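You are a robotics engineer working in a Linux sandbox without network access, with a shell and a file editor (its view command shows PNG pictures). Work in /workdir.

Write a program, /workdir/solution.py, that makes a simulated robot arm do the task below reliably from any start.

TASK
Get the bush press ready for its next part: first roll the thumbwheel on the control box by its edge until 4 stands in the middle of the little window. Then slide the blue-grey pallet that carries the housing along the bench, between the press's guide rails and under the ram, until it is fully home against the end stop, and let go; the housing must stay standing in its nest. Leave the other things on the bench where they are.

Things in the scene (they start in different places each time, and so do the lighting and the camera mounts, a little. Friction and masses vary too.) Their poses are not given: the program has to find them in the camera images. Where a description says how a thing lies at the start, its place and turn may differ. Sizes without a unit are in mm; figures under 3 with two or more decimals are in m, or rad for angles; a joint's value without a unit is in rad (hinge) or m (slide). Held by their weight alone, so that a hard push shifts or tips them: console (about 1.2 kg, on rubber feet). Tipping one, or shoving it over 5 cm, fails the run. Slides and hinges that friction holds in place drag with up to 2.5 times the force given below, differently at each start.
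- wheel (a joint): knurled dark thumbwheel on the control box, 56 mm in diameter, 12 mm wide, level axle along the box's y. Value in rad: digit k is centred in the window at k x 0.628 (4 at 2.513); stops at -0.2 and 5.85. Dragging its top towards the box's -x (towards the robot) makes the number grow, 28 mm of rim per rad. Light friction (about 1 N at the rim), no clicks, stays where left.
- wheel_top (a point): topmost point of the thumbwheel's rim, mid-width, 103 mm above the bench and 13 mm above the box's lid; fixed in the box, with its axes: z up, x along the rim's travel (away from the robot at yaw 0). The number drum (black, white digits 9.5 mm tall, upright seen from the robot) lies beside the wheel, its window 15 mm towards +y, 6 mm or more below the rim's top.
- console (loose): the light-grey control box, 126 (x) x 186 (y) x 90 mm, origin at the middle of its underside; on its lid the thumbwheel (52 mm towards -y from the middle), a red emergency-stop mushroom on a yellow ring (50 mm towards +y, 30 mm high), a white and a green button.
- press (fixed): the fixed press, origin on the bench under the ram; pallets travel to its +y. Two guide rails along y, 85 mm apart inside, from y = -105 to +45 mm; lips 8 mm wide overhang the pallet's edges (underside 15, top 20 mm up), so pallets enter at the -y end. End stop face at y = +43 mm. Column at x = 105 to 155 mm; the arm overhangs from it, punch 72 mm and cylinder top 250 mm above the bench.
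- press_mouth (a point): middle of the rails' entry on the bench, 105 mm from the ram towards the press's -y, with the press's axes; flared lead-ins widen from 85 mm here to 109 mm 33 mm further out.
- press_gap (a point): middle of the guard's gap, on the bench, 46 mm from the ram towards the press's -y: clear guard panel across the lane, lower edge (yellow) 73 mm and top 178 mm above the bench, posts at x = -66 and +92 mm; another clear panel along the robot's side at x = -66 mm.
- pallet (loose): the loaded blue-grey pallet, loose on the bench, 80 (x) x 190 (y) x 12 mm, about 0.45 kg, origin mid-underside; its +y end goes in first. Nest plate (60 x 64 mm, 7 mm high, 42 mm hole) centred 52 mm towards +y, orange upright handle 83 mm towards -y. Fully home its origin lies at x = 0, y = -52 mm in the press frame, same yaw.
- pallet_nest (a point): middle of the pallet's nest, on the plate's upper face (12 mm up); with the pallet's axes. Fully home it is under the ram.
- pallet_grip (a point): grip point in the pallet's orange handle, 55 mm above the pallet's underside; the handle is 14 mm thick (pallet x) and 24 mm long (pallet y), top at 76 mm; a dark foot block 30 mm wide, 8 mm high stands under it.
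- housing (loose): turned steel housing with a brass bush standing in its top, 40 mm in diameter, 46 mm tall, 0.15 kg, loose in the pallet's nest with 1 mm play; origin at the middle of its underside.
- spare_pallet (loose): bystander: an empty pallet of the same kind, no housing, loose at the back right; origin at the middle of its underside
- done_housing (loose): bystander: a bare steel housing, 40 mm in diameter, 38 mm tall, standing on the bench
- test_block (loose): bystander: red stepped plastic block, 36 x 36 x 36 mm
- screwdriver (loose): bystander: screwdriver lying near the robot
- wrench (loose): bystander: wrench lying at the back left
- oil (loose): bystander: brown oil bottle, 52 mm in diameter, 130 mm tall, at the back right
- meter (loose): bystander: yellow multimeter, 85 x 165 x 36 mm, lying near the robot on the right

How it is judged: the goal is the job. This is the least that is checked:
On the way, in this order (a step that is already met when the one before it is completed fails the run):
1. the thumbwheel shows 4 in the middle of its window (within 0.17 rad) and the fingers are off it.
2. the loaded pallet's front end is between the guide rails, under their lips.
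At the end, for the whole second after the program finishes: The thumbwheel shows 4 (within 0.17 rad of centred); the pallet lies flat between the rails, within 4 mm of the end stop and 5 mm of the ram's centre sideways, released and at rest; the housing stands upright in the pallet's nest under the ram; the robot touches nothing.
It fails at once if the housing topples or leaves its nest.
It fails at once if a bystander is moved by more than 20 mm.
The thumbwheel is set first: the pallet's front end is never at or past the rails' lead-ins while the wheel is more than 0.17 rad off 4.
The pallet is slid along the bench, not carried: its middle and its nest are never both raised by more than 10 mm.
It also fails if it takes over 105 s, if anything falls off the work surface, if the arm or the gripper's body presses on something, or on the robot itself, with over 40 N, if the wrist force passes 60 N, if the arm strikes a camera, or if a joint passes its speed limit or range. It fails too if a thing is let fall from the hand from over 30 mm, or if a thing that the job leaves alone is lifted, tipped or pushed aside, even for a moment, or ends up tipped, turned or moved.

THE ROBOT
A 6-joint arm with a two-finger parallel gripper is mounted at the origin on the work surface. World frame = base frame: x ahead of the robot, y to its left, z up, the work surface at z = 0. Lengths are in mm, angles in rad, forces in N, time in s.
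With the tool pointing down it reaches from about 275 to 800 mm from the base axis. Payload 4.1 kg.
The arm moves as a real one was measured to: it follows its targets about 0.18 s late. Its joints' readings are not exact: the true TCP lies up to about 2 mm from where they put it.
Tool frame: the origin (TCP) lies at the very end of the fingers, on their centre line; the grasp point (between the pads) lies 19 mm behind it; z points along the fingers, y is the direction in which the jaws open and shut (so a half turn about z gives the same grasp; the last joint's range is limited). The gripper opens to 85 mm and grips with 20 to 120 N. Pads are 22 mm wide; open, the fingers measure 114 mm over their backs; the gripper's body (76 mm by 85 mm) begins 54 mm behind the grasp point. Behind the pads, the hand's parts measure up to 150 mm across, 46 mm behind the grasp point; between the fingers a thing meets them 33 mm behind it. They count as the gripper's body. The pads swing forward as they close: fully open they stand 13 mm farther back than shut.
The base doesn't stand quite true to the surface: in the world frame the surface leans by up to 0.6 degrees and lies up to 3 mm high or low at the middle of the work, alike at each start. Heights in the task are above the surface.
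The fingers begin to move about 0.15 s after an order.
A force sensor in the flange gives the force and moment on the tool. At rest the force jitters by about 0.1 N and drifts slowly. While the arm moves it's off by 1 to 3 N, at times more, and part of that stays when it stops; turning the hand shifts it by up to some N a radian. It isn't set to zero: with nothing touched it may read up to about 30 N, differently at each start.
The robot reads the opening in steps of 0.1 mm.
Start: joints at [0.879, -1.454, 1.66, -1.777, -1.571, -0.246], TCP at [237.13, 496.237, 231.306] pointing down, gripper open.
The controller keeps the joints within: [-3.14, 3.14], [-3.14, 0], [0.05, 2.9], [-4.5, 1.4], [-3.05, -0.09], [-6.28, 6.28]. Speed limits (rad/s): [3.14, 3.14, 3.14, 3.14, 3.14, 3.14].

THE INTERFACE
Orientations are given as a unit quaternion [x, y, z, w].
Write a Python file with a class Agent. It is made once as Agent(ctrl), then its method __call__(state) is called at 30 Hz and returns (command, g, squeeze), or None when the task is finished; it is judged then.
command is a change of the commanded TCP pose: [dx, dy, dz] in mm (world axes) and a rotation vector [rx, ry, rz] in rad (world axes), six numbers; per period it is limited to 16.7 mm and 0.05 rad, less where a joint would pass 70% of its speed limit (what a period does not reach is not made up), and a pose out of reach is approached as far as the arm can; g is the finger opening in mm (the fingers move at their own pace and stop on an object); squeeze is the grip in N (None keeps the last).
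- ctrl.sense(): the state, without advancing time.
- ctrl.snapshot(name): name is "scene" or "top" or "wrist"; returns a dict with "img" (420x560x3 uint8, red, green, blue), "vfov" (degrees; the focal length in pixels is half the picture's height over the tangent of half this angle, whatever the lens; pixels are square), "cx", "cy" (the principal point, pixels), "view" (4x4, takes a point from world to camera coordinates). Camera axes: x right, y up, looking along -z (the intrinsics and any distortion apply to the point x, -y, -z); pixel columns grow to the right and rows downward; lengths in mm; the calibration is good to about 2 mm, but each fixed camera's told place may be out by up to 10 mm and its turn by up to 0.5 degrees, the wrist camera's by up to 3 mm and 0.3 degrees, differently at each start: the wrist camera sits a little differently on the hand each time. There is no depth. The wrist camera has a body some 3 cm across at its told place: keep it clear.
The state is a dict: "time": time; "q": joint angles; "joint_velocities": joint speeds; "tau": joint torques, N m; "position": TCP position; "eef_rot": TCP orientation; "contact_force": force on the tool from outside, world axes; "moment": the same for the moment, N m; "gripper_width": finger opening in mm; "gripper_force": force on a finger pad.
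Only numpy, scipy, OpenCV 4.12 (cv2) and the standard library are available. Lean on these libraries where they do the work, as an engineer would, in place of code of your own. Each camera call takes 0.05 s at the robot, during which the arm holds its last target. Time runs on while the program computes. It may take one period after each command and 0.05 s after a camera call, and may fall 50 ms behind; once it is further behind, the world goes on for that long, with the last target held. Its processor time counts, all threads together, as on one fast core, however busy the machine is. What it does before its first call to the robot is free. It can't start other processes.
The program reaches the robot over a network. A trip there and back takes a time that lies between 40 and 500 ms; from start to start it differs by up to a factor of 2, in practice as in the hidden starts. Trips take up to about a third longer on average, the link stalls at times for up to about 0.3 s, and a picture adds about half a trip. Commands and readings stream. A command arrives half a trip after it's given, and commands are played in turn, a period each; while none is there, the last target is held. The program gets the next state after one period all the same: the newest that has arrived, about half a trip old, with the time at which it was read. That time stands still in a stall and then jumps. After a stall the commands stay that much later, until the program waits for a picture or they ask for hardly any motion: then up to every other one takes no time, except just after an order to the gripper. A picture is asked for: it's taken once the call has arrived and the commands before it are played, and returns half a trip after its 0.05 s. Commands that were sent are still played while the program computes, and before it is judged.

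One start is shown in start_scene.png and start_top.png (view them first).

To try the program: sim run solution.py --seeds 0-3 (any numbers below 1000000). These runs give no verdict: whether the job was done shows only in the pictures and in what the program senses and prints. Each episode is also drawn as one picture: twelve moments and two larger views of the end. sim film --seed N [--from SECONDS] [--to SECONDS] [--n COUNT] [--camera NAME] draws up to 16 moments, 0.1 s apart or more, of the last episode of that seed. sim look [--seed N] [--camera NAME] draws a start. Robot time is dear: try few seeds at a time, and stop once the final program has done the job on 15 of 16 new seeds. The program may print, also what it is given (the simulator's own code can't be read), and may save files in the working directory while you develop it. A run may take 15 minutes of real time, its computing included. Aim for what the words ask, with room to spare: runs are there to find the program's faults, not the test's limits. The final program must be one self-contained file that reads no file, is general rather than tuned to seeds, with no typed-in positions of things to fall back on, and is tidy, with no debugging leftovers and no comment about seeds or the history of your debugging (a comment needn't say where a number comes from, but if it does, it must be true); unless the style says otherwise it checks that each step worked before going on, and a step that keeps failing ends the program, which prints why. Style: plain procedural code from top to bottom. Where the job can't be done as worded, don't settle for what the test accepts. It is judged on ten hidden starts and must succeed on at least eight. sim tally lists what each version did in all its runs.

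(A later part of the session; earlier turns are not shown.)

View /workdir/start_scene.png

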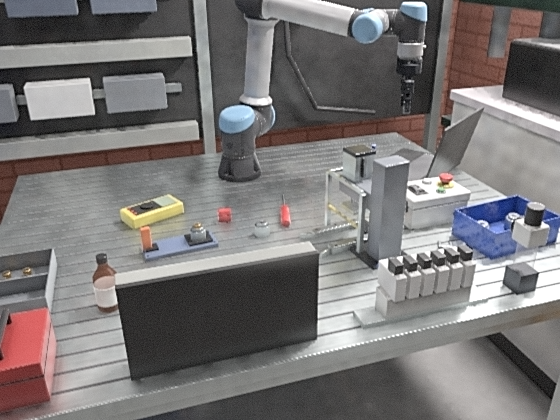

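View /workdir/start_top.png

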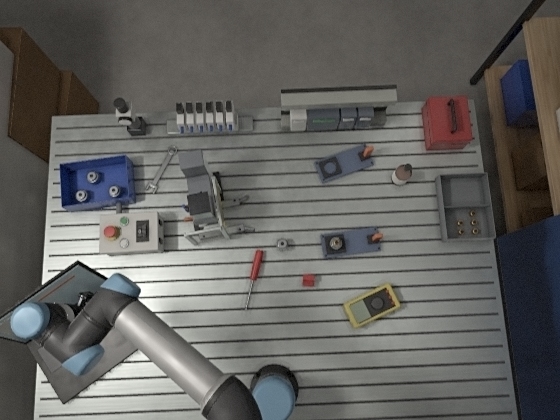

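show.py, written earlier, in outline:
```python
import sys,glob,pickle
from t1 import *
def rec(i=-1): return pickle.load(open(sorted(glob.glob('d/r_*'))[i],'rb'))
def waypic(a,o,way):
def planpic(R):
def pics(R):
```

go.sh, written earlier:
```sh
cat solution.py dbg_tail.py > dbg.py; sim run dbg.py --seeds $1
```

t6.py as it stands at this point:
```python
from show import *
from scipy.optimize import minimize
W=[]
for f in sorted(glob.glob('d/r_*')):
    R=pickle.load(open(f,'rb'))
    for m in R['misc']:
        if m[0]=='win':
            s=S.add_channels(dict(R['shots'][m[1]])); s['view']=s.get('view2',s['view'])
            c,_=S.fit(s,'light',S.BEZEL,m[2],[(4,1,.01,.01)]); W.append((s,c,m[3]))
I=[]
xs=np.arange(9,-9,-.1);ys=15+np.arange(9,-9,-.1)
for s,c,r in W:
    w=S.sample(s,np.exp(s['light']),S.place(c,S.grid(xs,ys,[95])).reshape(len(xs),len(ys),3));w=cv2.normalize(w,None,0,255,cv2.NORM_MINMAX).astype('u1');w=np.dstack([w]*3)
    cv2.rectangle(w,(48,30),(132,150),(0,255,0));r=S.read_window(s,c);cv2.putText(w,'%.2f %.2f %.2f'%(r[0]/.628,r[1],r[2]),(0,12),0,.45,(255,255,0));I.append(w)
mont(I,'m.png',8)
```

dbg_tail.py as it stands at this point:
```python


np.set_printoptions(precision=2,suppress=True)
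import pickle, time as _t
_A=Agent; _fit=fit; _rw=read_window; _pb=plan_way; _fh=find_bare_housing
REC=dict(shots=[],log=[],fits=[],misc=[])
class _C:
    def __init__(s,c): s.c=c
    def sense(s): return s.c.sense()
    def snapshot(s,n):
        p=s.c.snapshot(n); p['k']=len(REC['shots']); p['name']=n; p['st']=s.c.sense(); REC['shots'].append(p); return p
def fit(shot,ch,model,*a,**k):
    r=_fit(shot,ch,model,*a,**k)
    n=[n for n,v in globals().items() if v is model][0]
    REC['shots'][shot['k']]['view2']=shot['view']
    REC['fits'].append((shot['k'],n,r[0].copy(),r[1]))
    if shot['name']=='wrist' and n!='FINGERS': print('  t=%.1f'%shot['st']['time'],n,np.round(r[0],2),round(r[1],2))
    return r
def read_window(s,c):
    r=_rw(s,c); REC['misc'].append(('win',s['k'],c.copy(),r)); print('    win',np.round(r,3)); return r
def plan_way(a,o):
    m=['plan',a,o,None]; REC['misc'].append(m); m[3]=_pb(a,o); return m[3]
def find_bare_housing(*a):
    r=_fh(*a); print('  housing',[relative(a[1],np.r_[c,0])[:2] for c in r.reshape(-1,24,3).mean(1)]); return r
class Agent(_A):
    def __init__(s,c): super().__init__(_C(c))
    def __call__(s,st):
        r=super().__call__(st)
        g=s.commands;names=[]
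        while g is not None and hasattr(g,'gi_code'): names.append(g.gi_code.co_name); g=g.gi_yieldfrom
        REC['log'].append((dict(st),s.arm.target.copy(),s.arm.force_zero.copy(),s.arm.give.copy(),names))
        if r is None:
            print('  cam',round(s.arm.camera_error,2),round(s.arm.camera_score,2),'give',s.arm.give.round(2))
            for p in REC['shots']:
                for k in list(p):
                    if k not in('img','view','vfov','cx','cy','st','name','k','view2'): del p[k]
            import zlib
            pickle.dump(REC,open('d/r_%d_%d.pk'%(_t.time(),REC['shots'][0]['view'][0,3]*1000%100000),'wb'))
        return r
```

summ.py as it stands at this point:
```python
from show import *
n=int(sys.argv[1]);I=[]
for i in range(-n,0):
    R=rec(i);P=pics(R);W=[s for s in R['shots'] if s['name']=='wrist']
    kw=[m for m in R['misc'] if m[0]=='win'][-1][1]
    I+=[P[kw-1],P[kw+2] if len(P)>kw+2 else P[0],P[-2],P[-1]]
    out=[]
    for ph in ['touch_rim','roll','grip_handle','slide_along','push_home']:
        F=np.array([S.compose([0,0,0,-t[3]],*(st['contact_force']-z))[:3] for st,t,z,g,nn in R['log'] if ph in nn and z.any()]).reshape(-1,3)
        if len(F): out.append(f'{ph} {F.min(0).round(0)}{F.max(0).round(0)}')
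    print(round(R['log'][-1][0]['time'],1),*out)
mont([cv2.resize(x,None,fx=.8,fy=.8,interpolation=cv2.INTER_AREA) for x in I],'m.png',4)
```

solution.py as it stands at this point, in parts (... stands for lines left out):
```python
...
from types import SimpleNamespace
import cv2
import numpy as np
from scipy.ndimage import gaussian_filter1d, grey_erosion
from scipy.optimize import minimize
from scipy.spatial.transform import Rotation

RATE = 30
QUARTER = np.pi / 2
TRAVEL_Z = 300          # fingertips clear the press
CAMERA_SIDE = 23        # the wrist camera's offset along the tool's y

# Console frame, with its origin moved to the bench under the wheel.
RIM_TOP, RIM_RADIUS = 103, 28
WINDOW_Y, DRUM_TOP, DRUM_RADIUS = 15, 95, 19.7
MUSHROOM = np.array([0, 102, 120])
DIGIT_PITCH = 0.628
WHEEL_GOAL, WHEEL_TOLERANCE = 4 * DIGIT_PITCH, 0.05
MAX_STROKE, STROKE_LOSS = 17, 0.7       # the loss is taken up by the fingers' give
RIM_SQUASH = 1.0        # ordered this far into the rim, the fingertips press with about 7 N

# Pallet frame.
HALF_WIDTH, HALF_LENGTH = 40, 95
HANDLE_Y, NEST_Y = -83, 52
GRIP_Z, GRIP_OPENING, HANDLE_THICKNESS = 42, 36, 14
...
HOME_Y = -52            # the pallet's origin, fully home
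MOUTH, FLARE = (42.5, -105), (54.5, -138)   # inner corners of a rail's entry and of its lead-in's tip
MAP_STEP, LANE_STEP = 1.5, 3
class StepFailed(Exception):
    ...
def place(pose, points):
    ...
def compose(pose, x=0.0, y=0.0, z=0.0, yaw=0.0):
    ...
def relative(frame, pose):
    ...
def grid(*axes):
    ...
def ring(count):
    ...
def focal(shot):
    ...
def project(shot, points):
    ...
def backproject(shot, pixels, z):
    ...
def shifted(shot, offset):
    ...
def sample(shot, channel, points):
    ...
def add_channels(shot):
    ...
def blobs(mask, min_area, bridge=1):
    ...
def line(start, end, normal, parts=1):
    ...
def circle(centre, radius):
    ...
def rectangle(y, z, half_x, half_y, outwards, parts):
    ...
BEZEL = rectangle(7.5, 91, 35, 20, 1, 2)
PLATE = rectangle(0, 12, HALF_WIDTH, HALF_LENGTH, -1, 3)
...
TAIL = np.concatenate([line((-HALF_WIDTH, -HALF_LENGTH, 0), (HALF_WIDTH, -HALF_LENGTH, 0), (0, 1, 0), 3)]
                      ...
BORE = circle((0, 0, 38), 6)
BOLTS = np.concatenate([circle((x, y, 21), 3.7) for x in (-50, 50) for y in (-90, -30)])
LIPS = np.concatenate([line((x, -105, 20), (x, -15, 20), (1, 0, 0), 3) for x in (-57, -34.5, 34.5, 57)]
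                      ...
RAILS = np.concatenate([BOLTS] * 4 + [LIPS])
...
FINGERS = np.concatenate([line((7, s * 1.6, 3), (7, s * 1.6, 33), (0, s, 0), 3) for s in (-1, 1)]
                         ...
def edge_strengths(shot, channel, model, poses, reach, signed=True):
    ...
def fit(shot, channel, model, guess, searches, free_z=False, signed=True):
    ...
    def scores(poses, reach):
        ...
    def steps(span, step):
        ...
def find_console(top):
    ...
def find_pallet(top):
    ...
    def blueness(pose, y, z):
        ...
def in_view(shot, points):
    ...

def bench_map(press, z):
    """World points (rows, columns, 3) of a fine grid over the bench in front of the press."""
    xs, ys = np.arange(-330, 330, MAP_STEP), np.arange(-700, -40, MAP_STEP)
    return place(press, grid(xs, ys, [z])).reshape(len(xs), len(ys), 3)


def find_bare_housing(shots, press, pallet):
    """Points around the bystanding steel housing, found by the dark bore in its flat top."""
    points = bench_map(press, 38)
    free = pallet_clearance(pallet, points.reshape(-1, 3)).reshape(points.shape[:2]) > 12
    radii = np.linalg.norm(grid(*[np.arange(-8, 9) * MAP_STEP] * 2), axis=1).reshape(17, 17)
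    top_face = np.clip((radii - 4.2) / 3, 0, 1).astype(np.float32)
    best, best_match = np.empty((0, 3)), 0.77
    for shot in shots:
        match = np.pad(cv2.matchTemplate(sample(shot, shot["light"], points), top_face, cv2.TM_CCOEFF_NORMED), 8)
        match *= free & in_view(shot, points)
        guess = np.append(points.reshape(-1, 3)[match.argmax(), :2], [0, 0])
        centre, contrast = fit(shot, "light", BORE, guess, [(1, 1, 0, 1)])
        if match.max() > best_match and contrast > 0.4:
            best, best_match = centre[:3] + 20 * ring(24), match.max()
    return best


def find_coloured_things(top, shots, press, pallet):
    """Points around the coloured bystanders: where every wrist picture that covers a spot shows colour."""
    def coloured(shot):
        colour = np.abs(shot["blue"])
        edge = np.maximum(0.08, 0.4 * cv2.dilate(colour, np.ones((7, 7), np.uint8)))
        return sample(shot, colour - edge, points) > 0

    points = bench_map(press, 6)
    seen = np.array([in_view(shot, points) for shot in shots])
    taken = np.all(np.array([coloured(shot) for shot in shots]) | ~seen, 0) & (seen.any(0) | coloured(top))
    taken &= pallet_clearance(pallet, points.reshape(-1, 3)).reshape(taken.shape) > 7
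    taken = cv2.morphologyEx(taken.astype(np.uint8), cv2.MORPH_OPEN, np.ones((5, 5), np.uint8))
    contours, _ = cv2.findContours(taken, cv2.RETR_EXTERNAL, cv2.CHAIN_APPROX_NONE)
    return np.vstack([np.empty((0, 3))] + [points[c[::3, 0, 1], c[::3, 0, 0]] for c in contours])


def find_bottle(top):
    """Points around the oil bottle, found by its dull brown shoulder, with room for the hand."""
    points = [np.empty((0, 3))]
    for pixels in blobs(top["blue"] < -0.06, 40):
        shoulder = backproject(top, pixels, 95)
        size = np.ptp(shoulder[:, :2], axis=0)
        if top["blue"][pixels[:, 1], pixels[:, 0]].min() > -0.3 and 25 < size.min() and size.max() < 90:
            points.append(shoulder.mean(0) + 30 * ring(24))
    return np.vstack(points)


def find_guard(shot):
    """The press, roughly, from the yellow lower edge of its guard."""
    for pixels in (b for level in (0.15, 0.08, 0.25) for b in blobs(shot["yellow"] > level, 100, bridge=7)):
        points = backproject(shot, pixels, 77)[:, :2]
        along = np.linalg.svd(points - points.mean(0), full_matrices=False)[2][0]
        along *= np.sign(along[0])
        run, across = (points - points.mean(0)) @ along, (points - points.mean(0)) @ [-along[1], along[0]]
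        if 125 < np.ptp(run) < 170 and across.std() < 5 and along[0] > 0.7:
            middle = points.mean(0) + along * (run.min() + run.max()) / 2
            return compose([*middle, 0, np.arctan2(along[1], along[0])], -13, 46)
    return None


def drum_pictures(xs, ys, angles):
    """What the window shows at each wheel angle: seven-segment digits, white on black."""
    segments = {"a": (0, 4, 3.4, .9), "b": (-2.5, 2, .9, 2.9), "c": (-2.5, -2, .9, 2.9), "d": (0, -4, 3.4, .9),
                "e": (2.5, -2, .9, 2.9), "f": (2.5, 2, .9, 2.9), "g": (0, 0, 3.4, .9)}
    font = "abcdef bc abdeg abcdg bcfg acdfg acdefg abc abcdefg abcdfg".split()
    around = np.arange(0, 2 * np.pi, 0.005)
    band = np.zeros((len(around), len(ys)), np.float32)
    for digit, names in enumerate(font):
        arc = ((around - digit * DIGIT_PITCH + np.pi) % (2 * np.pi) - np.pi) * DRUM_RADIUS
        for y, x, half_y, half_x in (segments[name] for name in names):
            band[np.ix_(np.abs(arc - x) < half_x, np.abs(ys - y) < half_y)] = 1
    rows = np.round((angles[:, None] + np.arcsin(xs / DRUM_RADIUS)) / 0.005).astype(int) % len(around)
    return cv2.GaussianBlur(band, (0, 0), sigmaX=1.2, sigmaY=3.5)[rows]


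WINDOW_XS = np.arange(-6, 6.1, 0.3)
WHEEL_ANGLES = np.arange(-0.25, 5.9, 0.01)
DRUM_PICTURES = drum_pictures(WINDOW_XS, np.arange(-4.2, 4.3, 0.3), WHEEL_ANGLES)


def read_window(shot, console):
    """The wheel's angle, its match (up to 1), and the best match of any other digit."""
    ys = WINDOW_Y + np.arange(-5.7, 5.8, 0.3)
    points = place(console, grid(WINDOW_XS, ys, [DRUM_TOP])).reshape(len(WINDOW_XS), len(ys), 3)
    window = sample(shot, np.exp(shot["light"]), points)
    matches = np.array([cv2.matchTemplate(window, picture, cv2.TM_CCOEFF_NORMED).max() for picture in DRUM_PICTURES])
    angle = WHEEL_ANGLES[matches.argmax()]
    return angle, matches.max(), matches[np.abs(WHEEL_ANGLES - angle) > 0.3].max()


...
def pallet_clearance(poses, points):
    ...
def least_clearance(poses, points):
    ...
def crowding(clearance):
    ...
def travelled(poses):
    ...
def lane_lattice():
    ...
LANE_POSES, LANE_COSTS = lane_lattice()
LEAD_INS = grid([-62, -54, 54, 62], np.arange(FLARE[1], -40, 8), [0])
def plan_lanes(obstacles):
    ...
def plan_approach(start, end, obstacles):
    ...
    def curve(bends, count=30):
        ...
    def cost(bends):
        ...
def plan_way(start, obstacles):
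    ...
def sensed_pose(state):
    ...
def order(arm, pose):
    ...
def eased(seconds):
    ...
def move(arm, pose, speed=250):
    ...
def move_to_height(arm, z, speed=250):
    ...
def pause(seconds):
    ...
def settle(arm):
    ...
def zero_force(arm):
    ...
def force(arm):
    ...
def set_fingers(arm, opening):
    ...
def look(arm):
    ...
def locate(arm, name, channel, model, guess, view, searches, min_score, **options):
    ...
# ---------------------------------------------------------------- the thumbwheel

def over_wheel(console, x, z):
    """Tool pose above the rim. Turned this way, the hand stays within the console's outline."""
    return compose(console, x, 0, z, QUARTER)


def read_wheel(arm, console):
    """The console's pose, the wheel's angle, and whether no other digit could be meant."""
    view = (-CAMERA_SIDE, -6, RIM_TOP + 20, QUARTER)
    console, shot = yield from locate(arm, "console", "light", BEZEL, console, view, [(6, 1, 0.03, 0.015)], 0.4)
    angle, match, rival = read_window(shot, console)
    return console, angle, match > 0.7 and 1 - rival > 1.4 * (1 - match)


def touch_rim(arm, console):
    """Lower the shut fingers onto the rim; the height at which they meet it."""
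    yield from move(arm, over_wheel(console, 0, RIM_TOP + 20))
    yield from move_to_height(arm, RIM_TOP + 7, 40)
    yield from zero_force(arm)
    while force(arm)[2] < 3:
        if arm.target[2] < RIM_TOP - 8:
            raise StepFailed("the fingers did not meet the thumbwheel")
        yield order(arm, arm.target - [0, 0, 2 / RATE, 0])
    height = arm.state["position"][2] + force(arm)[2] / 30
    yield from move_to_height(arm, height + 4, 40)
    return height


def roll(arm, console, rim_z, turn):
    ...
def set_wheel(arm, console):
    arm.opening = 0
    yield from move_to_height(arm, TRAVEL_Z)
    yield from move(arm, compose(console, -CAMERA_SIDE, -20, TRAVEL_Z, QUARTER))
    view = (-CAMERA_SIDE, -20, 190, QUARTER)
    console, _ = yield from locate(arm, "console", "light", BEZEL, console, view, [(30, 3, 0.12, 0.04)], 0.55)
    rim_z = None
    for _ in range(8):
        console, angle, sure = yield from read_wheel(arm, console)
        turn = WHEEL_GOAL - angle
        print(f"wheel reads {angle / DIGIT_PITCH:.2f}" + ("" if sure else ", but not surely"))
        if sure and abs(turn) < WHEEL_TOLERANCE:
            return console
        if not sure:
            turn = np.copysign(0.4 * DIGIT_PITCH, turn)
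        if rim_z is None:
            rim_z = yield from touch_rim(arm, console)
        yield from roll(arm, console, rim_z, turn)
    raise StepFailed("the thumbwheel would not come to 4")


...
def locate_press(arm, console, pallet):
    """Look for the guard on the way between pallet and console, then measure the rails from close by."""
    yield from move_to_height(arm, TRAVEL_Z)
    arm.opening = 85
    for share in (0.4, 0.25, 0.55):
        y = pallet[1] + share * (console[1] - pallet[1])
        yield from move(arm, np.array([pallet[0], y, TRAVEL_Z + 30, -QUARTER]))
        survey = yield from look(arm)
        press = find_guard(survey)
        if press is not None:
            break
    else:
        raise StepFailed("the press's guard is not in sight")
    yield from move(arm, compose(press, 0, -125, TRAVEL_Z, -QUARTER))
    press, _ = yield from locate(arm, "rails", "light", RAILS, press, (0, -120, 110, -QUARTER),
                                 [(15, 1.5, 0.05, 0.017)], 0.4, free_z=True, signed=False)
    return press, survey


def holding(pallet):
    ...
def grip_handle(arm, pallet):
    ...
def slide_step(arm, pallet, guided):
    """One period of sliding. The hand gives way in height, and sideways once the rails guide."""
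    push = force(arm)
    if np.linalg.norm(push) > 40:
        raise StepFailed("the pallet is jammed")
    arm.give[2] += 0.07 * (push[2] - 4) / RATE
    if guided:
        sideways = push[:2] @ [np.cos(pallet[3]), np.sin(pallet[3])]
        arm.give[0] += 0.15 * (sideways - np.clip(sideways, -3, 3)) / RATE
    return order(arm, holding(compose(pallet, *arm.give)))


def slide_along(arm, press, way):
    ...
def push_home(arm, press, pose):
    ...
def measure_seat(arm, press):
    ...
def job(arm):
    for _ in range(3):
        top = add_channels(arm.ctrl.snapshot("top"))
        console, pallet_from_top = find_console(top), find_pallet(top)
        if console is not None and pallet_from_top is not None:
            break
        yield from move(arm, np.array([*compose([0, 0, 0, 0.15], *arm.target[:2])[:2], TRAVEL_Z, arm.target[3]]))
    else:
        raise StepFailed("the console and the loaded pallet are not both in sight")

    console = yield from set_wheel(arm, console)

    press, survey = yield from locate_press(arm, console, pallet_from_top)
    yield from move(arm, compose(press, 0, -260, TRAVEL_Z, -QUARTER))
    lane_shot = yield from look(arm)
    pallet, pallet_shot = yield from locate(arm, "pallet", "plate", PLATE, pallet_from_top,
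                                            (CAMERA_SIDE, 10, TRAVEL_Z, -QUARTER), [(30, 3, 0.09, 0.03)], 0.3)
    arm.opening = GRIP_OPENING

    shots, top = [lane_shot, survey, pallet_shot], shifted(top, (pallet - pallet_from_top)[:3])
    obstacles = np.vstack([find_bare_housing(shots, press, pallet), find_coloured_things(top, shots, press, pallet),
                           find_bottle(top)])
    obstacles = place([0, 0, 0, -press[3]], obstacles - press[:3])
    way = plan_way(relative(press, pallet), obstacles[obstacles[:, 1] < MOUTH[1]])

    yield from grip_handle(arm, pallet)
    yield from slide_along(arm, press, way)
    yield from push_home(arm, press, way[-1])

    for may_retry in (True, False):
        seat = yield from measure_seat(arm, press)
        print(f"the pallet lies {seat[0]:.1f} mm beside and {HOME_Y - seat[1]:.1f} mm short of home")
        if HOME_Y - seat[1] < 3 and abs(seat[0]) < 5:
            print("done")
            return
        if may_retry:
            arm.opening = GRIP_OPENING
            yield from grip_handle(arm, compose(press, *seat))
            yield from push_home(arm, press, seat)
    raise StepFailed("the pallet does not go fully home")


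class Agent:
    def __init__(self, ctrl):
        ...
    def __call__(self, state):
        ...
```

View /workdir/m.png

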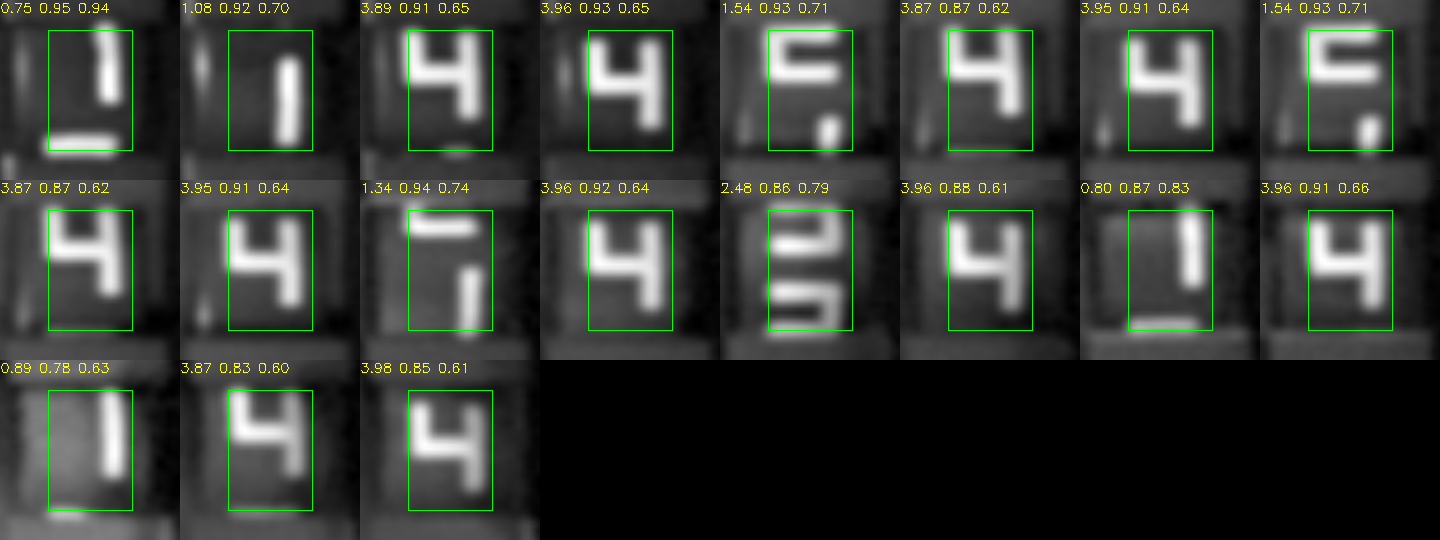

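```bash
cd /workdir; python3 - <<'E'
s=open('solution.py').read()
s=s.replace("15, 95, 19.7","15, 93, 19.7")
s=s.replace('''    ys = WINDOW_Y + np.arange(-5.7, 5.8, 0.3)
    points = place(console, grid(WINDOW_XS, ys, [DRUM_TOP])).reshape(len(WINDOW_XS), len(ys), 3)
    window = sample(shot, np.exp(shot["light"]), points)
''','''    xs = np.arange(-30, 31) * WINDOW_STEP
    points = place(console, grid(xs, WINDOW_Y + xs, [DRUM_TOP])).reshape(len(xs), len(xs), 3)
    window = sample(shot, np.exp(shot["light"]), points)
    window = cv2.morphologyEx(window, cv2.MORPH_TOPHAT, np.ones((15, 15), np.uint8))[10:-10, 11:-11]   # drops the sheen
''')
s=s.replace("WINDOW_XS = np.arange(-6, 6.1, 0.3)\n","")
s=s.replace("drum_pictures(WINDOW_XS, np.arange(-4.2, 4.3, 0.3), WHEEL_ANGLES)","drum_pictures(np.arange(-20, 21) * WINDOW_STEP, np.arange(-14, 15) * WINDOW_STEP, WHEEL_ANGLES)")
s=s.replace("DIGIT_PITCH = 0.628\n","DIGIT_PITCH = 0.628\nWINDOW_STEP = 0.3\n")
s=s.replace('''    for share in (0.4, 0.25, 0.55):
''','''    for x, share in ((0, 0.4), (0, 0.25), (0, 0.55), (90, 0.4), (-90, 0.4)):
''').replace("np.array([pallet[0], y, TRAVEL_Z + 30, -QUARTER])","np.array([SURVEY_X + x, y, TRAVEL_Z + 30, -QUARTER])")
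s=s.replace("CAMERA_SIDE = 23 ","SURVEY_X = 590          # from here the wrist camera sees across the depth of the arm's reach\nCAMERA_SIDE = 23 ")
open('solution.py','w').write(s)
E
cat > t7.py <<'E'
exec(open('t6.py').read().split("I=[]")[0])
import inspect
W=W[:4]+W[7:]
src=inspect.getsource(S.drum_pictures)
for r,sx,sy,hx in [(19.7,1.2,3.5,4),(19.7,1.8,5.4,4),(19,1.8,5.4,4),(20.4,1.8,5.4,4),(19.7,1.8,5.4,3.8),(19,1.8,5.4,3.8),(19.7,2.2,6.6,3.9)]:
    S.DRUM_RADIUS=r
    exec(src.replace('1.2, sigmaY=3.5',f'{sx}, sigmaY={sy}').replace('(0, 4,',f'(0, {hx},').replace('(0, -4,',f'(0, -{hx},').replace(' 2, .9, 2.9',f' {hx/2}, .9, {hx/2+.9}').replace(' -2, .9, 2.9',f' -{hx/2}, .9, {hx/2+.9}'),S.__dict__)
    S.DRUM_PICTURES=S.drum_pictures(np.arange(-20,21)*.3,np.arange(-14,15)*.3,S.WHEEL_ANGLES)
    A=np.array([S.read_window(s,c) for s,c,_ in W]);print(r,sx,hx,A[:,1].mean().round(3),A[:,1].min().round(3),((1-A[:,2])/(1-A[:,1])).round(1))
print(A[:,0]/.628)
E
python3 t7.py
```

```text
19.7 1.2 4 0.917 0.86 [1.2 6.1 4.4 6.2 4.9 2.8 5.3 5.2 5.3 1.5 4.2 1.4 5.2 3.6 2.8 3.6]
19.7 1.8 4 0.931 0.872 [1.4 7.6 5.5 9.5 6.  3.1 7.3 6.3 7.2 1.5 5.  1.5 7.2 3.4 2.9 4.1]
19 1.8 4 0.907 0.802 [2.  5.2 3.3 8.9 3.5 2.2 6.4 4.6 6.8 1.3 5.  1.8 6.9 2.8 2.2 4.2]
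20.4 1.8 4 0.944 0.9 [ 1.  10.8  7.4  9.9  6.9  4.4  7.7  8.2  7.5  1.8  5.1  1.4  7.6  4.   3.6  4.2]
19.7 1.8 3.8 0.944 0.878 [ 1.9 13.3  7.5 12.6  6.   4.   9.2  8.4  9.   1.5  5.7  1.8  9.3  4.4  3.4  4.6]
19 1.8 3.8 0.927 0.848 [ 2.6  7.5  4.4 13.1  4.2  2.6  8.3  6.6  8.7  1.4  5.9  2.   9.8  3.5  2.6  4.8]
19.7 2.2 3.9 0.937 0.87 [ 1.6  8.   6.6 11.7  5.8  3.5  8.6  6.4  8.5  1.4  5.2  1.7  8.6  3.2  3.   4.3]
[0.76 1.08 3.89 3.96 1.54 3.87 3.95 1.34 3.96 2.48 3.96 0.81 3.96 0.89 3.89 3.98]
```

```bash
cd /workdir; python3 - <<'E'
s=open('solution.py').read()
def cut(a,b,new):
    global s
    i=s.index(a); j=s.index(b,i); s=s[:i]+new+s[j:]
s=s.replace("15, 93, 19.7","15, 93, 20").replace("sigmaX=1.2, sigmaY=3.5","sigmaX=1.8, sigmaY=5.4").replace("1 - rival > 1.4 *","1 - rival > 1.7 *")
cut('    segments = {','    font =','''    # Each segment's middle (y, x) and half size (y, x).
    segments = {"a": (0, 3.8, 3.4, 0.9), "b": (-2.5, 1.9, 0.9, 2.8), "c": (-2.5, -1.9, 0.9, 2.8),
                "d": (0, -3.8, 3.4, 0.9), "e": (2.5, -1.9, 0.9, 2.8), "f": (2.5, 1.9, 0.9, 2.8),
                "g": (0, 0, 3.4, 0.9)}
''')
open('solution.py','w').write(s)
E
cat solution.py - dbg_tail.py > e5.py <<'E'

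def job(arm):
    global WHEEL_GOAL
    console=find_console(add_channels(arm.ctrl.snapshot("top")))
    for g in (7,9,7.6,4):
        WHEEL_GOAL=g*.628; print('goal',g)
        console=yield from set_wheel(arm,console)
E
sim run e5.py --seeds 8 | grep -v BEZEL; sed -i "s/sorted(glob.glob('d\/r_\*')):/sorted(glob.glob('d\/r_*'))[-1:]:/; s/\[95\]/[93]/" t6.py; python3 t6.py
```

View /workdir/m.png

```text
seed 8: ran (60.61 s, 1.82 s of it while the program computed)
  peaks (forces smoothed over 0.04 s; joint_speed as a share of its limit): {'wrist_N': 10.13, 'joint_speed': 0.33}
  printed:
    goal 7
        win [0.17 0.94 0.75]
    wheel reads 0.27
        win [4.32 0.95 0.72]
    wheel reads 6.88
        win [4.38 0.97 0.74]
    wheel reads 6.97
    goal 9
        win [4.38 0.96 0.73]
    wheel reads 6.97
        win [5.63 0.92 0.88]
    wheel reads 8.96, but not surely
        win [5.84 0.92 0.88]
    wheel reads 9.30, but not surely
        win [5.58 0.91 0.88]
    wheel reads 8.89, but not surely
        win [5.81 0.91 0.86]
    wheel reads 9.25, but not surely
        win [5.53 0.9  0.83]
    wheel reads 8.81, but not surely
        win [5.77 0.9  0.84]
    wheel reads 9.19, but not surely
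        win [5.5  0.92 0.84]
    wheel reads 8.76
    Stopped: the thumbwheel would not come to 4.
      cam 1.2 0.82 give [0. 0. 0.]
seed 8 drawn, picture: /workdir/pics/film_36_8.png
1 run
```

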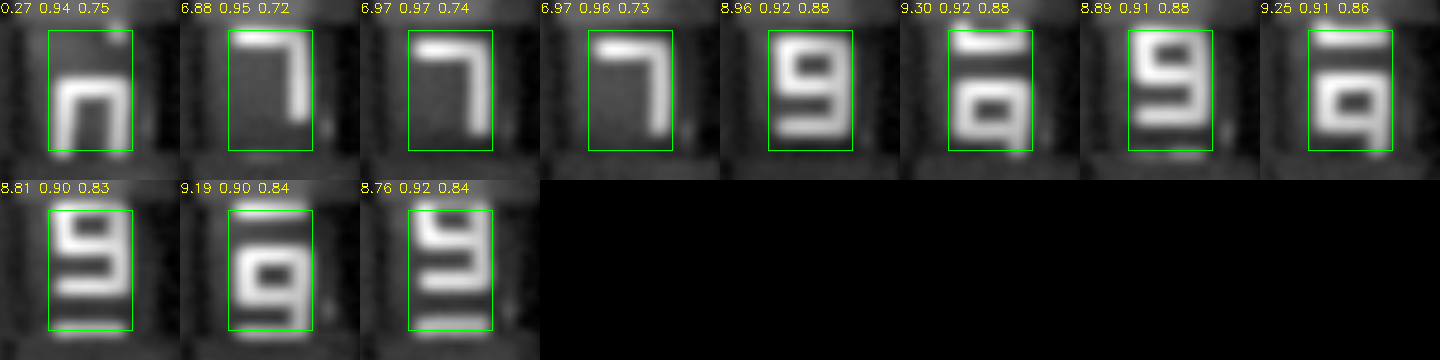

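```bash
cd /workdir; python3 - <<'E'
s=open('solution.py').read()
def cut(a,b,new):
    global s
    i=s.index(a); j=s.index(b,i); s=s[:i]+new+s[j:]
cut('def read_wheel','def touch_rim','''def read_wheel(arm, console, expected):
    """The console's pose, the wheel's angle, and whether that is sure: unrivalled or as expected."""
    view = (-CAMERA_SIDE, -6, RIM_TOP + 20, QUARTER)
    console, shot = yield from locate(arm, "console", "light", BEZEL, console, view, [(6, 1, 0.03, 0.015)], 0.4)
    angle, match, rival = read_window(shot, console)
    return console, angle, match > 0.65 and (1 - rival > 1.7 * (1 - match) or abs(angle - expected) < 0.1)


''')
s=s.replace("    rim_z = None\n","    rim_z, expected = None, np.inf\n").replace("read_wheel(arm, console)\n","read_wheel(arm, console, expected)\n")
s=s.replace("        yield from roll(arm, console, rim_z, turn)\n","        yield from roll(arm, console, rim_z, turn)\n        expected = angle + turn\n")
cut('def job','    press, survey = yield','''def look_from_above(arm):
    """The top picture, and the console and the loaded pallet in it; the arm swings aside if need be."""
    for _ in range(3):
        top = add_channels(arm.ctrl.snapshot("top"))
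        console, pallet = find_console(top), find_pallet(top)
        if console is not None and pallet is not None:
            return top, console, pallet
        yield from move_to_height(arm, TRAVEL_Z)
        yield from move(arm, compose([0, 0, 0, 0.15], *arm.target))
        yield from pause(0.35)
    raise StepFailed("the console and the loaded pallet are not both in sight")


def job(arm):
    top, console, pallet_from_top = yield from look_from_above(arm)

    console = yield from set_wheel(arm, console)

''')
s=s.replace("def look_from_above","# ---------------------------------------------------------------- the job\n\ndef look_from_above")
open('solution.py','w').write(s)
d=open('dbg_tail.py').read()
d=d.replace("class Agent(_A):",'''_job=job;_ms=measure_seat
def measure_seat(arm,press):
    REC['press']=press
    return (yield from _ms(arm,press))
def job(arm):
    yield from _job(arm)
    yield from move(arm, compose(REC['press'], 0, -260, TRAVEL_Z, -QUARTER))
    yield from look(arm)
class Agent(_A):''')
open('dbg_tail.py','w').write(d)
d=open('summ.py').read()
d=d.replace("I+=[P[kw-1],P[kw+2] if len(P)>kw+2 else P[0],P[-2],P[-1]]","""last=W[-1];first=min(W[:-1],key=lambda s:np.linalg.norm(s['st']['position']-last['st']['position']))
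    g=lambda s:cv2.cvtColor(s['img'],cv2.COLOR_RGB2GRAY).astype(float)
    a,b=g(first),g(last);b=np.clip(b*np.median(a)/np.median(b),0,255)
    I+=[P[kw-1],np.dstack([a,b,b]).astype('u1'),P[-3],P[-1]]""")
open('summ.py','w').write(d)
E
sh go.sh 18,19,25,29 | grep -v -e BEZEL -e BORE; python3 summ.py 4
```

View /workdir/m.png

```text
seed 18: ran (50.78 s, 0.9 s of it while the program computed)
  peaks (forces smoothed over 0.04 s; joint_speed as a share of its limit): {'wrist_N': 15.0, 'joint_speed': 0.48}
  printed:
        win [0.85 0.97 0.74]
    wheel reads 1.35
        win [2.48 0.96 0.67]
    wheel reads 3.95
      t=21.4 RAILS [643.46 145.49   1.18  -0.17] 0.68
      t=24.6 PLATE [ 438.23 -327.31    0.      0.07] 0.59
      housing [array([-176.18, -219.05])]
    the pallet's way passes the bystanders at 60 mm or more
      t=48.0 RAILS [644.24 146.08   0.    -0.17] 0.7
      t=48.0 TAIL [634.37  95.08   0.    -0.17] 0.59
    the pallet lies -1.0 mm beside and -0.1 mm short of home
    done
      cam -0.01 0.83 give [0.   0.   0.02]
seed 19: ran (55.76 s, 1.06 s of it while the program computed)
  peaks (forces smoothed over 0.04 s; joint_speed as a share of its limit): {'wrist_N': 17.68, 'joint_speed': 0.38}
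  printed:
        win [0.55 0.95 0.76]
    wheel reads 0.88
        win [2.44 0.91 0.64]
    wheel reads 3.89
        win [2.5  0.92 0.64]
    wheel reads 3.98
      t=26.7 RAILS [487.86 157.82  -1.21  -0.18] 0.64
      t=29.9 PLATE [ 572.57 -252.64    0.     -0.27] 0.59
      housing [array([ -72.09, -210.67])]
    the pallet's way passes the bystanders at 5 mm or more
      t=52.8 RAILS [487.91 157.26   0.    -0.18] 0.66
      t=52.8 TAIL [478.94 106.76   0.    -0.18] 0.56
    the pallet lies 0.2 mm beside and -0.7 mm short of home
    done
      cam 0.87 0.68 give [0.   0.   1.05]
seed 25: ran (27.82 s, 0.88 s of it while the program computed)
  peaks (forces smoothed over 0.04 s; joint_speed as a share of its limit): {'wrist_N': 6.78, 'joint_speed': 0.48}
  printed:
        win [0.2  0.92 0.78]
    wheel reads 0.32
        win [2.49 0.92 0.67]
    wheel reads 3.96
      t=23.6 RAILS [561.55 -29.9   -1.44  -0.05] 0.7
      t=26.1 PLATE [ 582.23 -363.82    0.     -0.23] 0.6
      housing [array([ 48.4 , -91.08])]
    Stopped: a bystander blocks the way into the rails, and it is not to be moved.
      cam 2.2 0.84 give [0. 0. 0.]
seed 29: ran (56.66 s, 1.02 s of it while the program computed)
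  peaks (forces smoothed over 0.04 s; joint_speed as a share of its limit): {'wrist_N': 15.76, 'joint_speed': 0.4}
  printed:
        win [0.03 0.92 0.77]
    wheel reads 0.05
        win [2.45 0.96 0.71]
    wheel reads 3.90
        win [2.51 0.96 0.69]
    wheel reads 4.00
      t=28.2 RAILS [661.78  81.87  -1.37  -0.09] 0.71
      t=31.7 PLATE [ 585.95 -152.05    0.      0.93] 0.6
      housing [array([-239.48, -160.53])]
    the pallet's way passes the bystanders at 57 mm or more
      t=53.7 RAILS [661.68  81.15   0.    -0.09] 0.75
      t=53.7 TAIL [654.58  29.77   0.    -0.09] 0.57
    the pallet lies -2.6 mm beside and -0.2 mm short of home
    done
      cam 0.51 0.73 give [-1.39  0.    0.04]
seed 18 drawn, picture: /workdir/pics/film_40_18.png
seed 19 drawn, picture: /workdir/pics/film_40_19.png
seed 25 drawn, picture: /workdir/pics/film_40_25.png
seed 29 drawn, picture: /workdir/pics/film_40_29.png
4 run
25.8 touch_rim [-1. -0. -0.][1. 1. 3.] roll [-1. -3. -1.][1. 2. 7.]
49.2 touch_rim [-1. -0. -1.][0. 2. 6.] roll [-1. -3. -1.][1. 2. 7.] grip_handle [-5. -2. -1.][ 1.  5. 14.] slide_along [-0. -2.  1.][4. 1. 6.] push_home [-0. -2. -2.][15.  1.  5.]
54.0 touch_rim [-2. -0. -0.][0. 3. 7.] roll [-2. -3. -2.][1. 3. 8.] grip_handle [-1. -2. -2.][ 3.  2. 12.] slide_along [-0. -1.  1.][3. 3. 8.] push_home [-1. -2. -2.][17.  1.  6.]
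55.0 touch_rim [-2. -0. -0.][0. 2. 8.] roll [-3. -3. -1.][ 1.  2. 12.] grip_handle [-1. -8. -1.][5. 1. 5.] slide_along [-3. -5.  1.][4. 2. 6.] push_home [-1. -7. -2.][16. -3.  5.]
```

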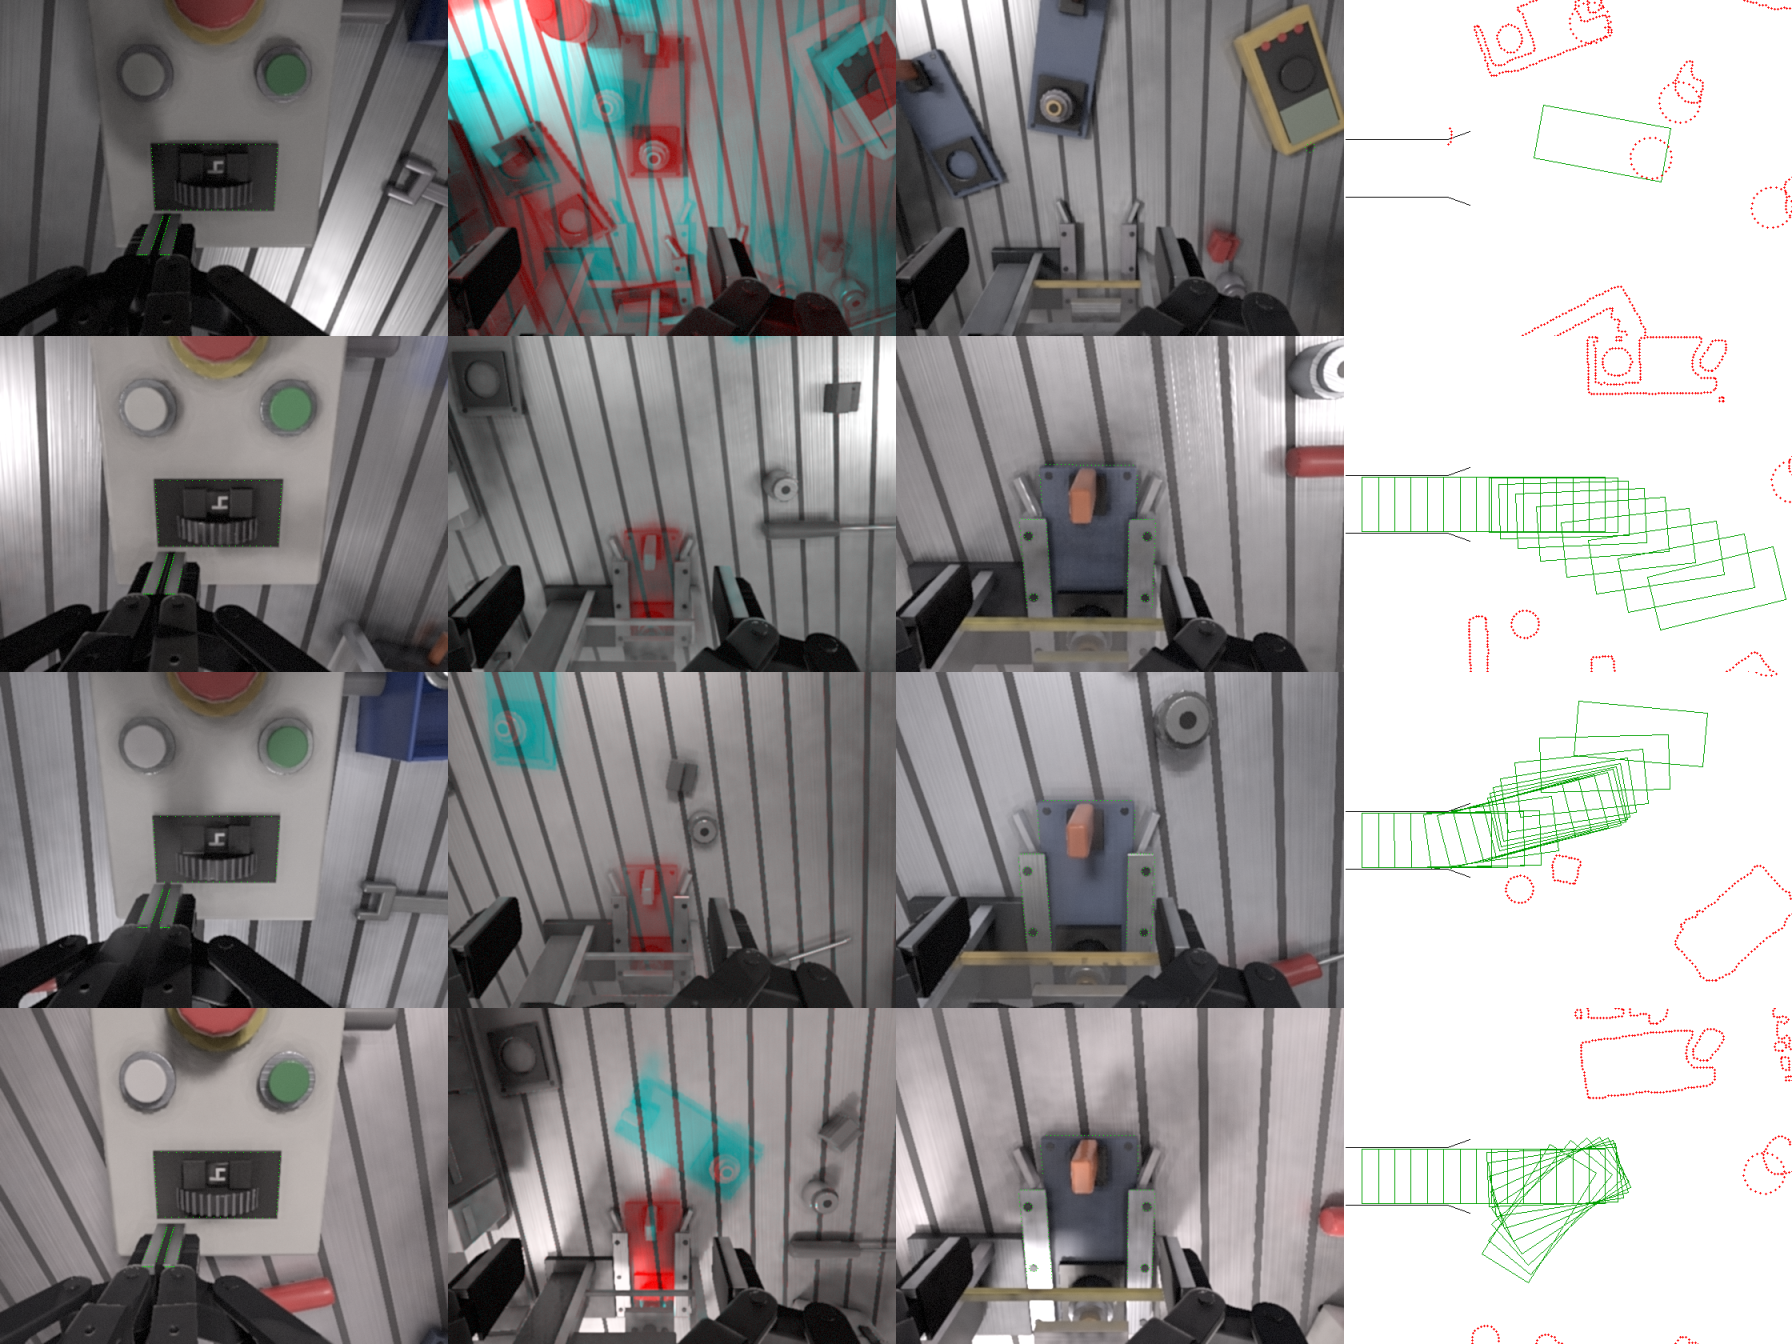

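```bash
cd /workdir; python3 - <<'E'
s=open('solution.py').read()
def cut(a,b,new):
    global s
    i=s.index(a); j=s.index(b,i); s=s[:i]+new+s[j:]
cut('def find_bare_housing','def find_coloured','''def find_bare_housing(shots, press, pallet):
    """Points around whatever looks like the bystanding steel housing: a dark bore in a flat top."""
    points = bench_map(press, 38)
    # Neither the loaded housing nor the rails' bolts are meant.
    free = ((pallet_clearance(pallet, points.reshape(-1, 3)) > 12)
            & (pallet_clearance(compose(press, y=-10), points.reshape(-1, 3)) > 32)).reshape(points.shape[:2])
    radii = np.linalg.norm(grid(*[np.arange(-8, 9) * MAP_STEP] * 2), axis=1).reshape(17, 17)
    top_face = np.clip((radii - 4.2) / 3, 0, 1).astype(np.float32)
    centres = []
    for shot in shots:
        match = np.pad(cv2.matchTemplate(sample(shot, shot["light"], points), top_face, cv2.TM_CCOEFF_NORMED), 8)
        peaks = (match > 0.77) & (match == cv2.dilate(match, np.ones((9, 9), np.uint8)))
        for point in points[peaks & free & in_view(shot, points)][:10]:
            centre, contrast = fit(shot, "light", BORE, [*point[:2], 0, 0], [(1, 1, 0, 1)])
            if contrast > 0.4 and all(np.linalg.norm(centre[:3] - other) > 20 for other in centres):
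                centres.append(centre[:3])
    return np.vstack([np.empty((0, 3))] + [centre + 20 * ring(24) for centre in centres])


''')
cut('def find_bottle','def find_guard','''def find_bottle(top, pallet):
    """Points around the oil bottle, found by its dull brown shoulder, with room for the hand."""
    points = [np.empty((0, 3))]
    for pixels in blobs(top["blue"] < -0.06, 40):
        shoulder = backproject(top, pixels, 95)
        size, centre = np.ptp(shoulder[:, :2], axis=0), shoulder.mean(0)
        dull = top["blue"][pixels[:, 1], pixels[:, 0]].min() > -0.3
        if dull and 25 < size.min() and size.max() < 90 and pallet_clearance(pallet, [centre])[0] > 20:
            points.append(centre + 30 * ring(24))
    return np.vstack(points)


def find_bystanders(top, shots, press, pallet):
    """Points around the things in front of the rails, in the press frame."""
    points = np.vstack([find_bare_housing(shots, press, pallet), find_coloured_things(top, shots, press, pallet),
                        find_bottle(top, pallet)])
    points = place([0, 0, 0, -press[3]], points[pallet_clearance(pallet, points) > 3] - press[:3])
    return points[points[:, 1] < MOUTH[1]]


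''')
cut('    shots, top = [lane','    yield from grip_handle(arm, pallet)','''    top = shifted(top, (pallet - pallet_from_top)[:3])
    bystanders = find_bystanders(top, [lane_shot, survey, pallet_shot], press, pallet)
    way = plan_way(relative(press, pallet), bystanders)

''')
s=s.replace("np.clip(sideways, -3, 3)","np.clip(sideways, -6, 6)")
open('solution.py','w').write(s)
E
cat > t8.py <<'E'
from show import *
I=[]
for f in sorted(glob.glob('d/r_*'))[2:]:
    R=pickle.load(open(f,'rb'))
    pl=[x for x in R['fits'] if x[1]=='PLATE' and x[0]>0 and x[3]>.4]
    if not pl: continue
    k,_,pal,_=pl[0];press=[x[2] for x in R['fits'] if x[1]=='RAILS'][0];press[2]=0
    sh=[S.add_channels({**s,'view':s.get('view2',s['view'])}) for s in [R['shots'][k-1],R['shots'][k-3],R['shots'][k]]]
    top=S.add_channels(R['shots'][0]);pt=S.find_pallet(top);top=S.shifted(top,(pal-pt)[:3])
    print([S.relative(press,np.r_[c,0])[:2] for c in S.find_bare_housing(sh,press,pal).reshape(-1,24,3).mean(1)])
    o=S.find_bystanders(top,sh,press,pal);a=S.relative(press,pal)
    try: w=S.plan_way(a,o)
    except S.StepFailed as e: print(e);w=None
    I.append(waypic(a,o,w))
mont(I)
E
python3 t8.py
```

View /workdir/m.png

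```text
[array([-164.23,  -87.55])]
the pallet's way passes the bystanders at 23 mm or more
[array([ -57.81, -189.49])]
the pallet's way passes the bystanders at 4 mm or more
[array([-121.55, -321.61])]
the pallet's way passes the bystanders at 18 mm or more
[array([ -71.67, -210.71])]
the pallet's way passes the bystanders at 4 mm or more
[]
the pallet's way passes the bystanders at 11 mm or more
[array([-176.18, -219.05])]
the pallet's way passes the bystanders at 60 mm or more
[array([ -72.09, -210.67])]
the pallet's way passes the bystanders at 5 mm or more
[array([-239.48, -160.53])]
the pallet's way passes the bystanders at 57 mm or more
```

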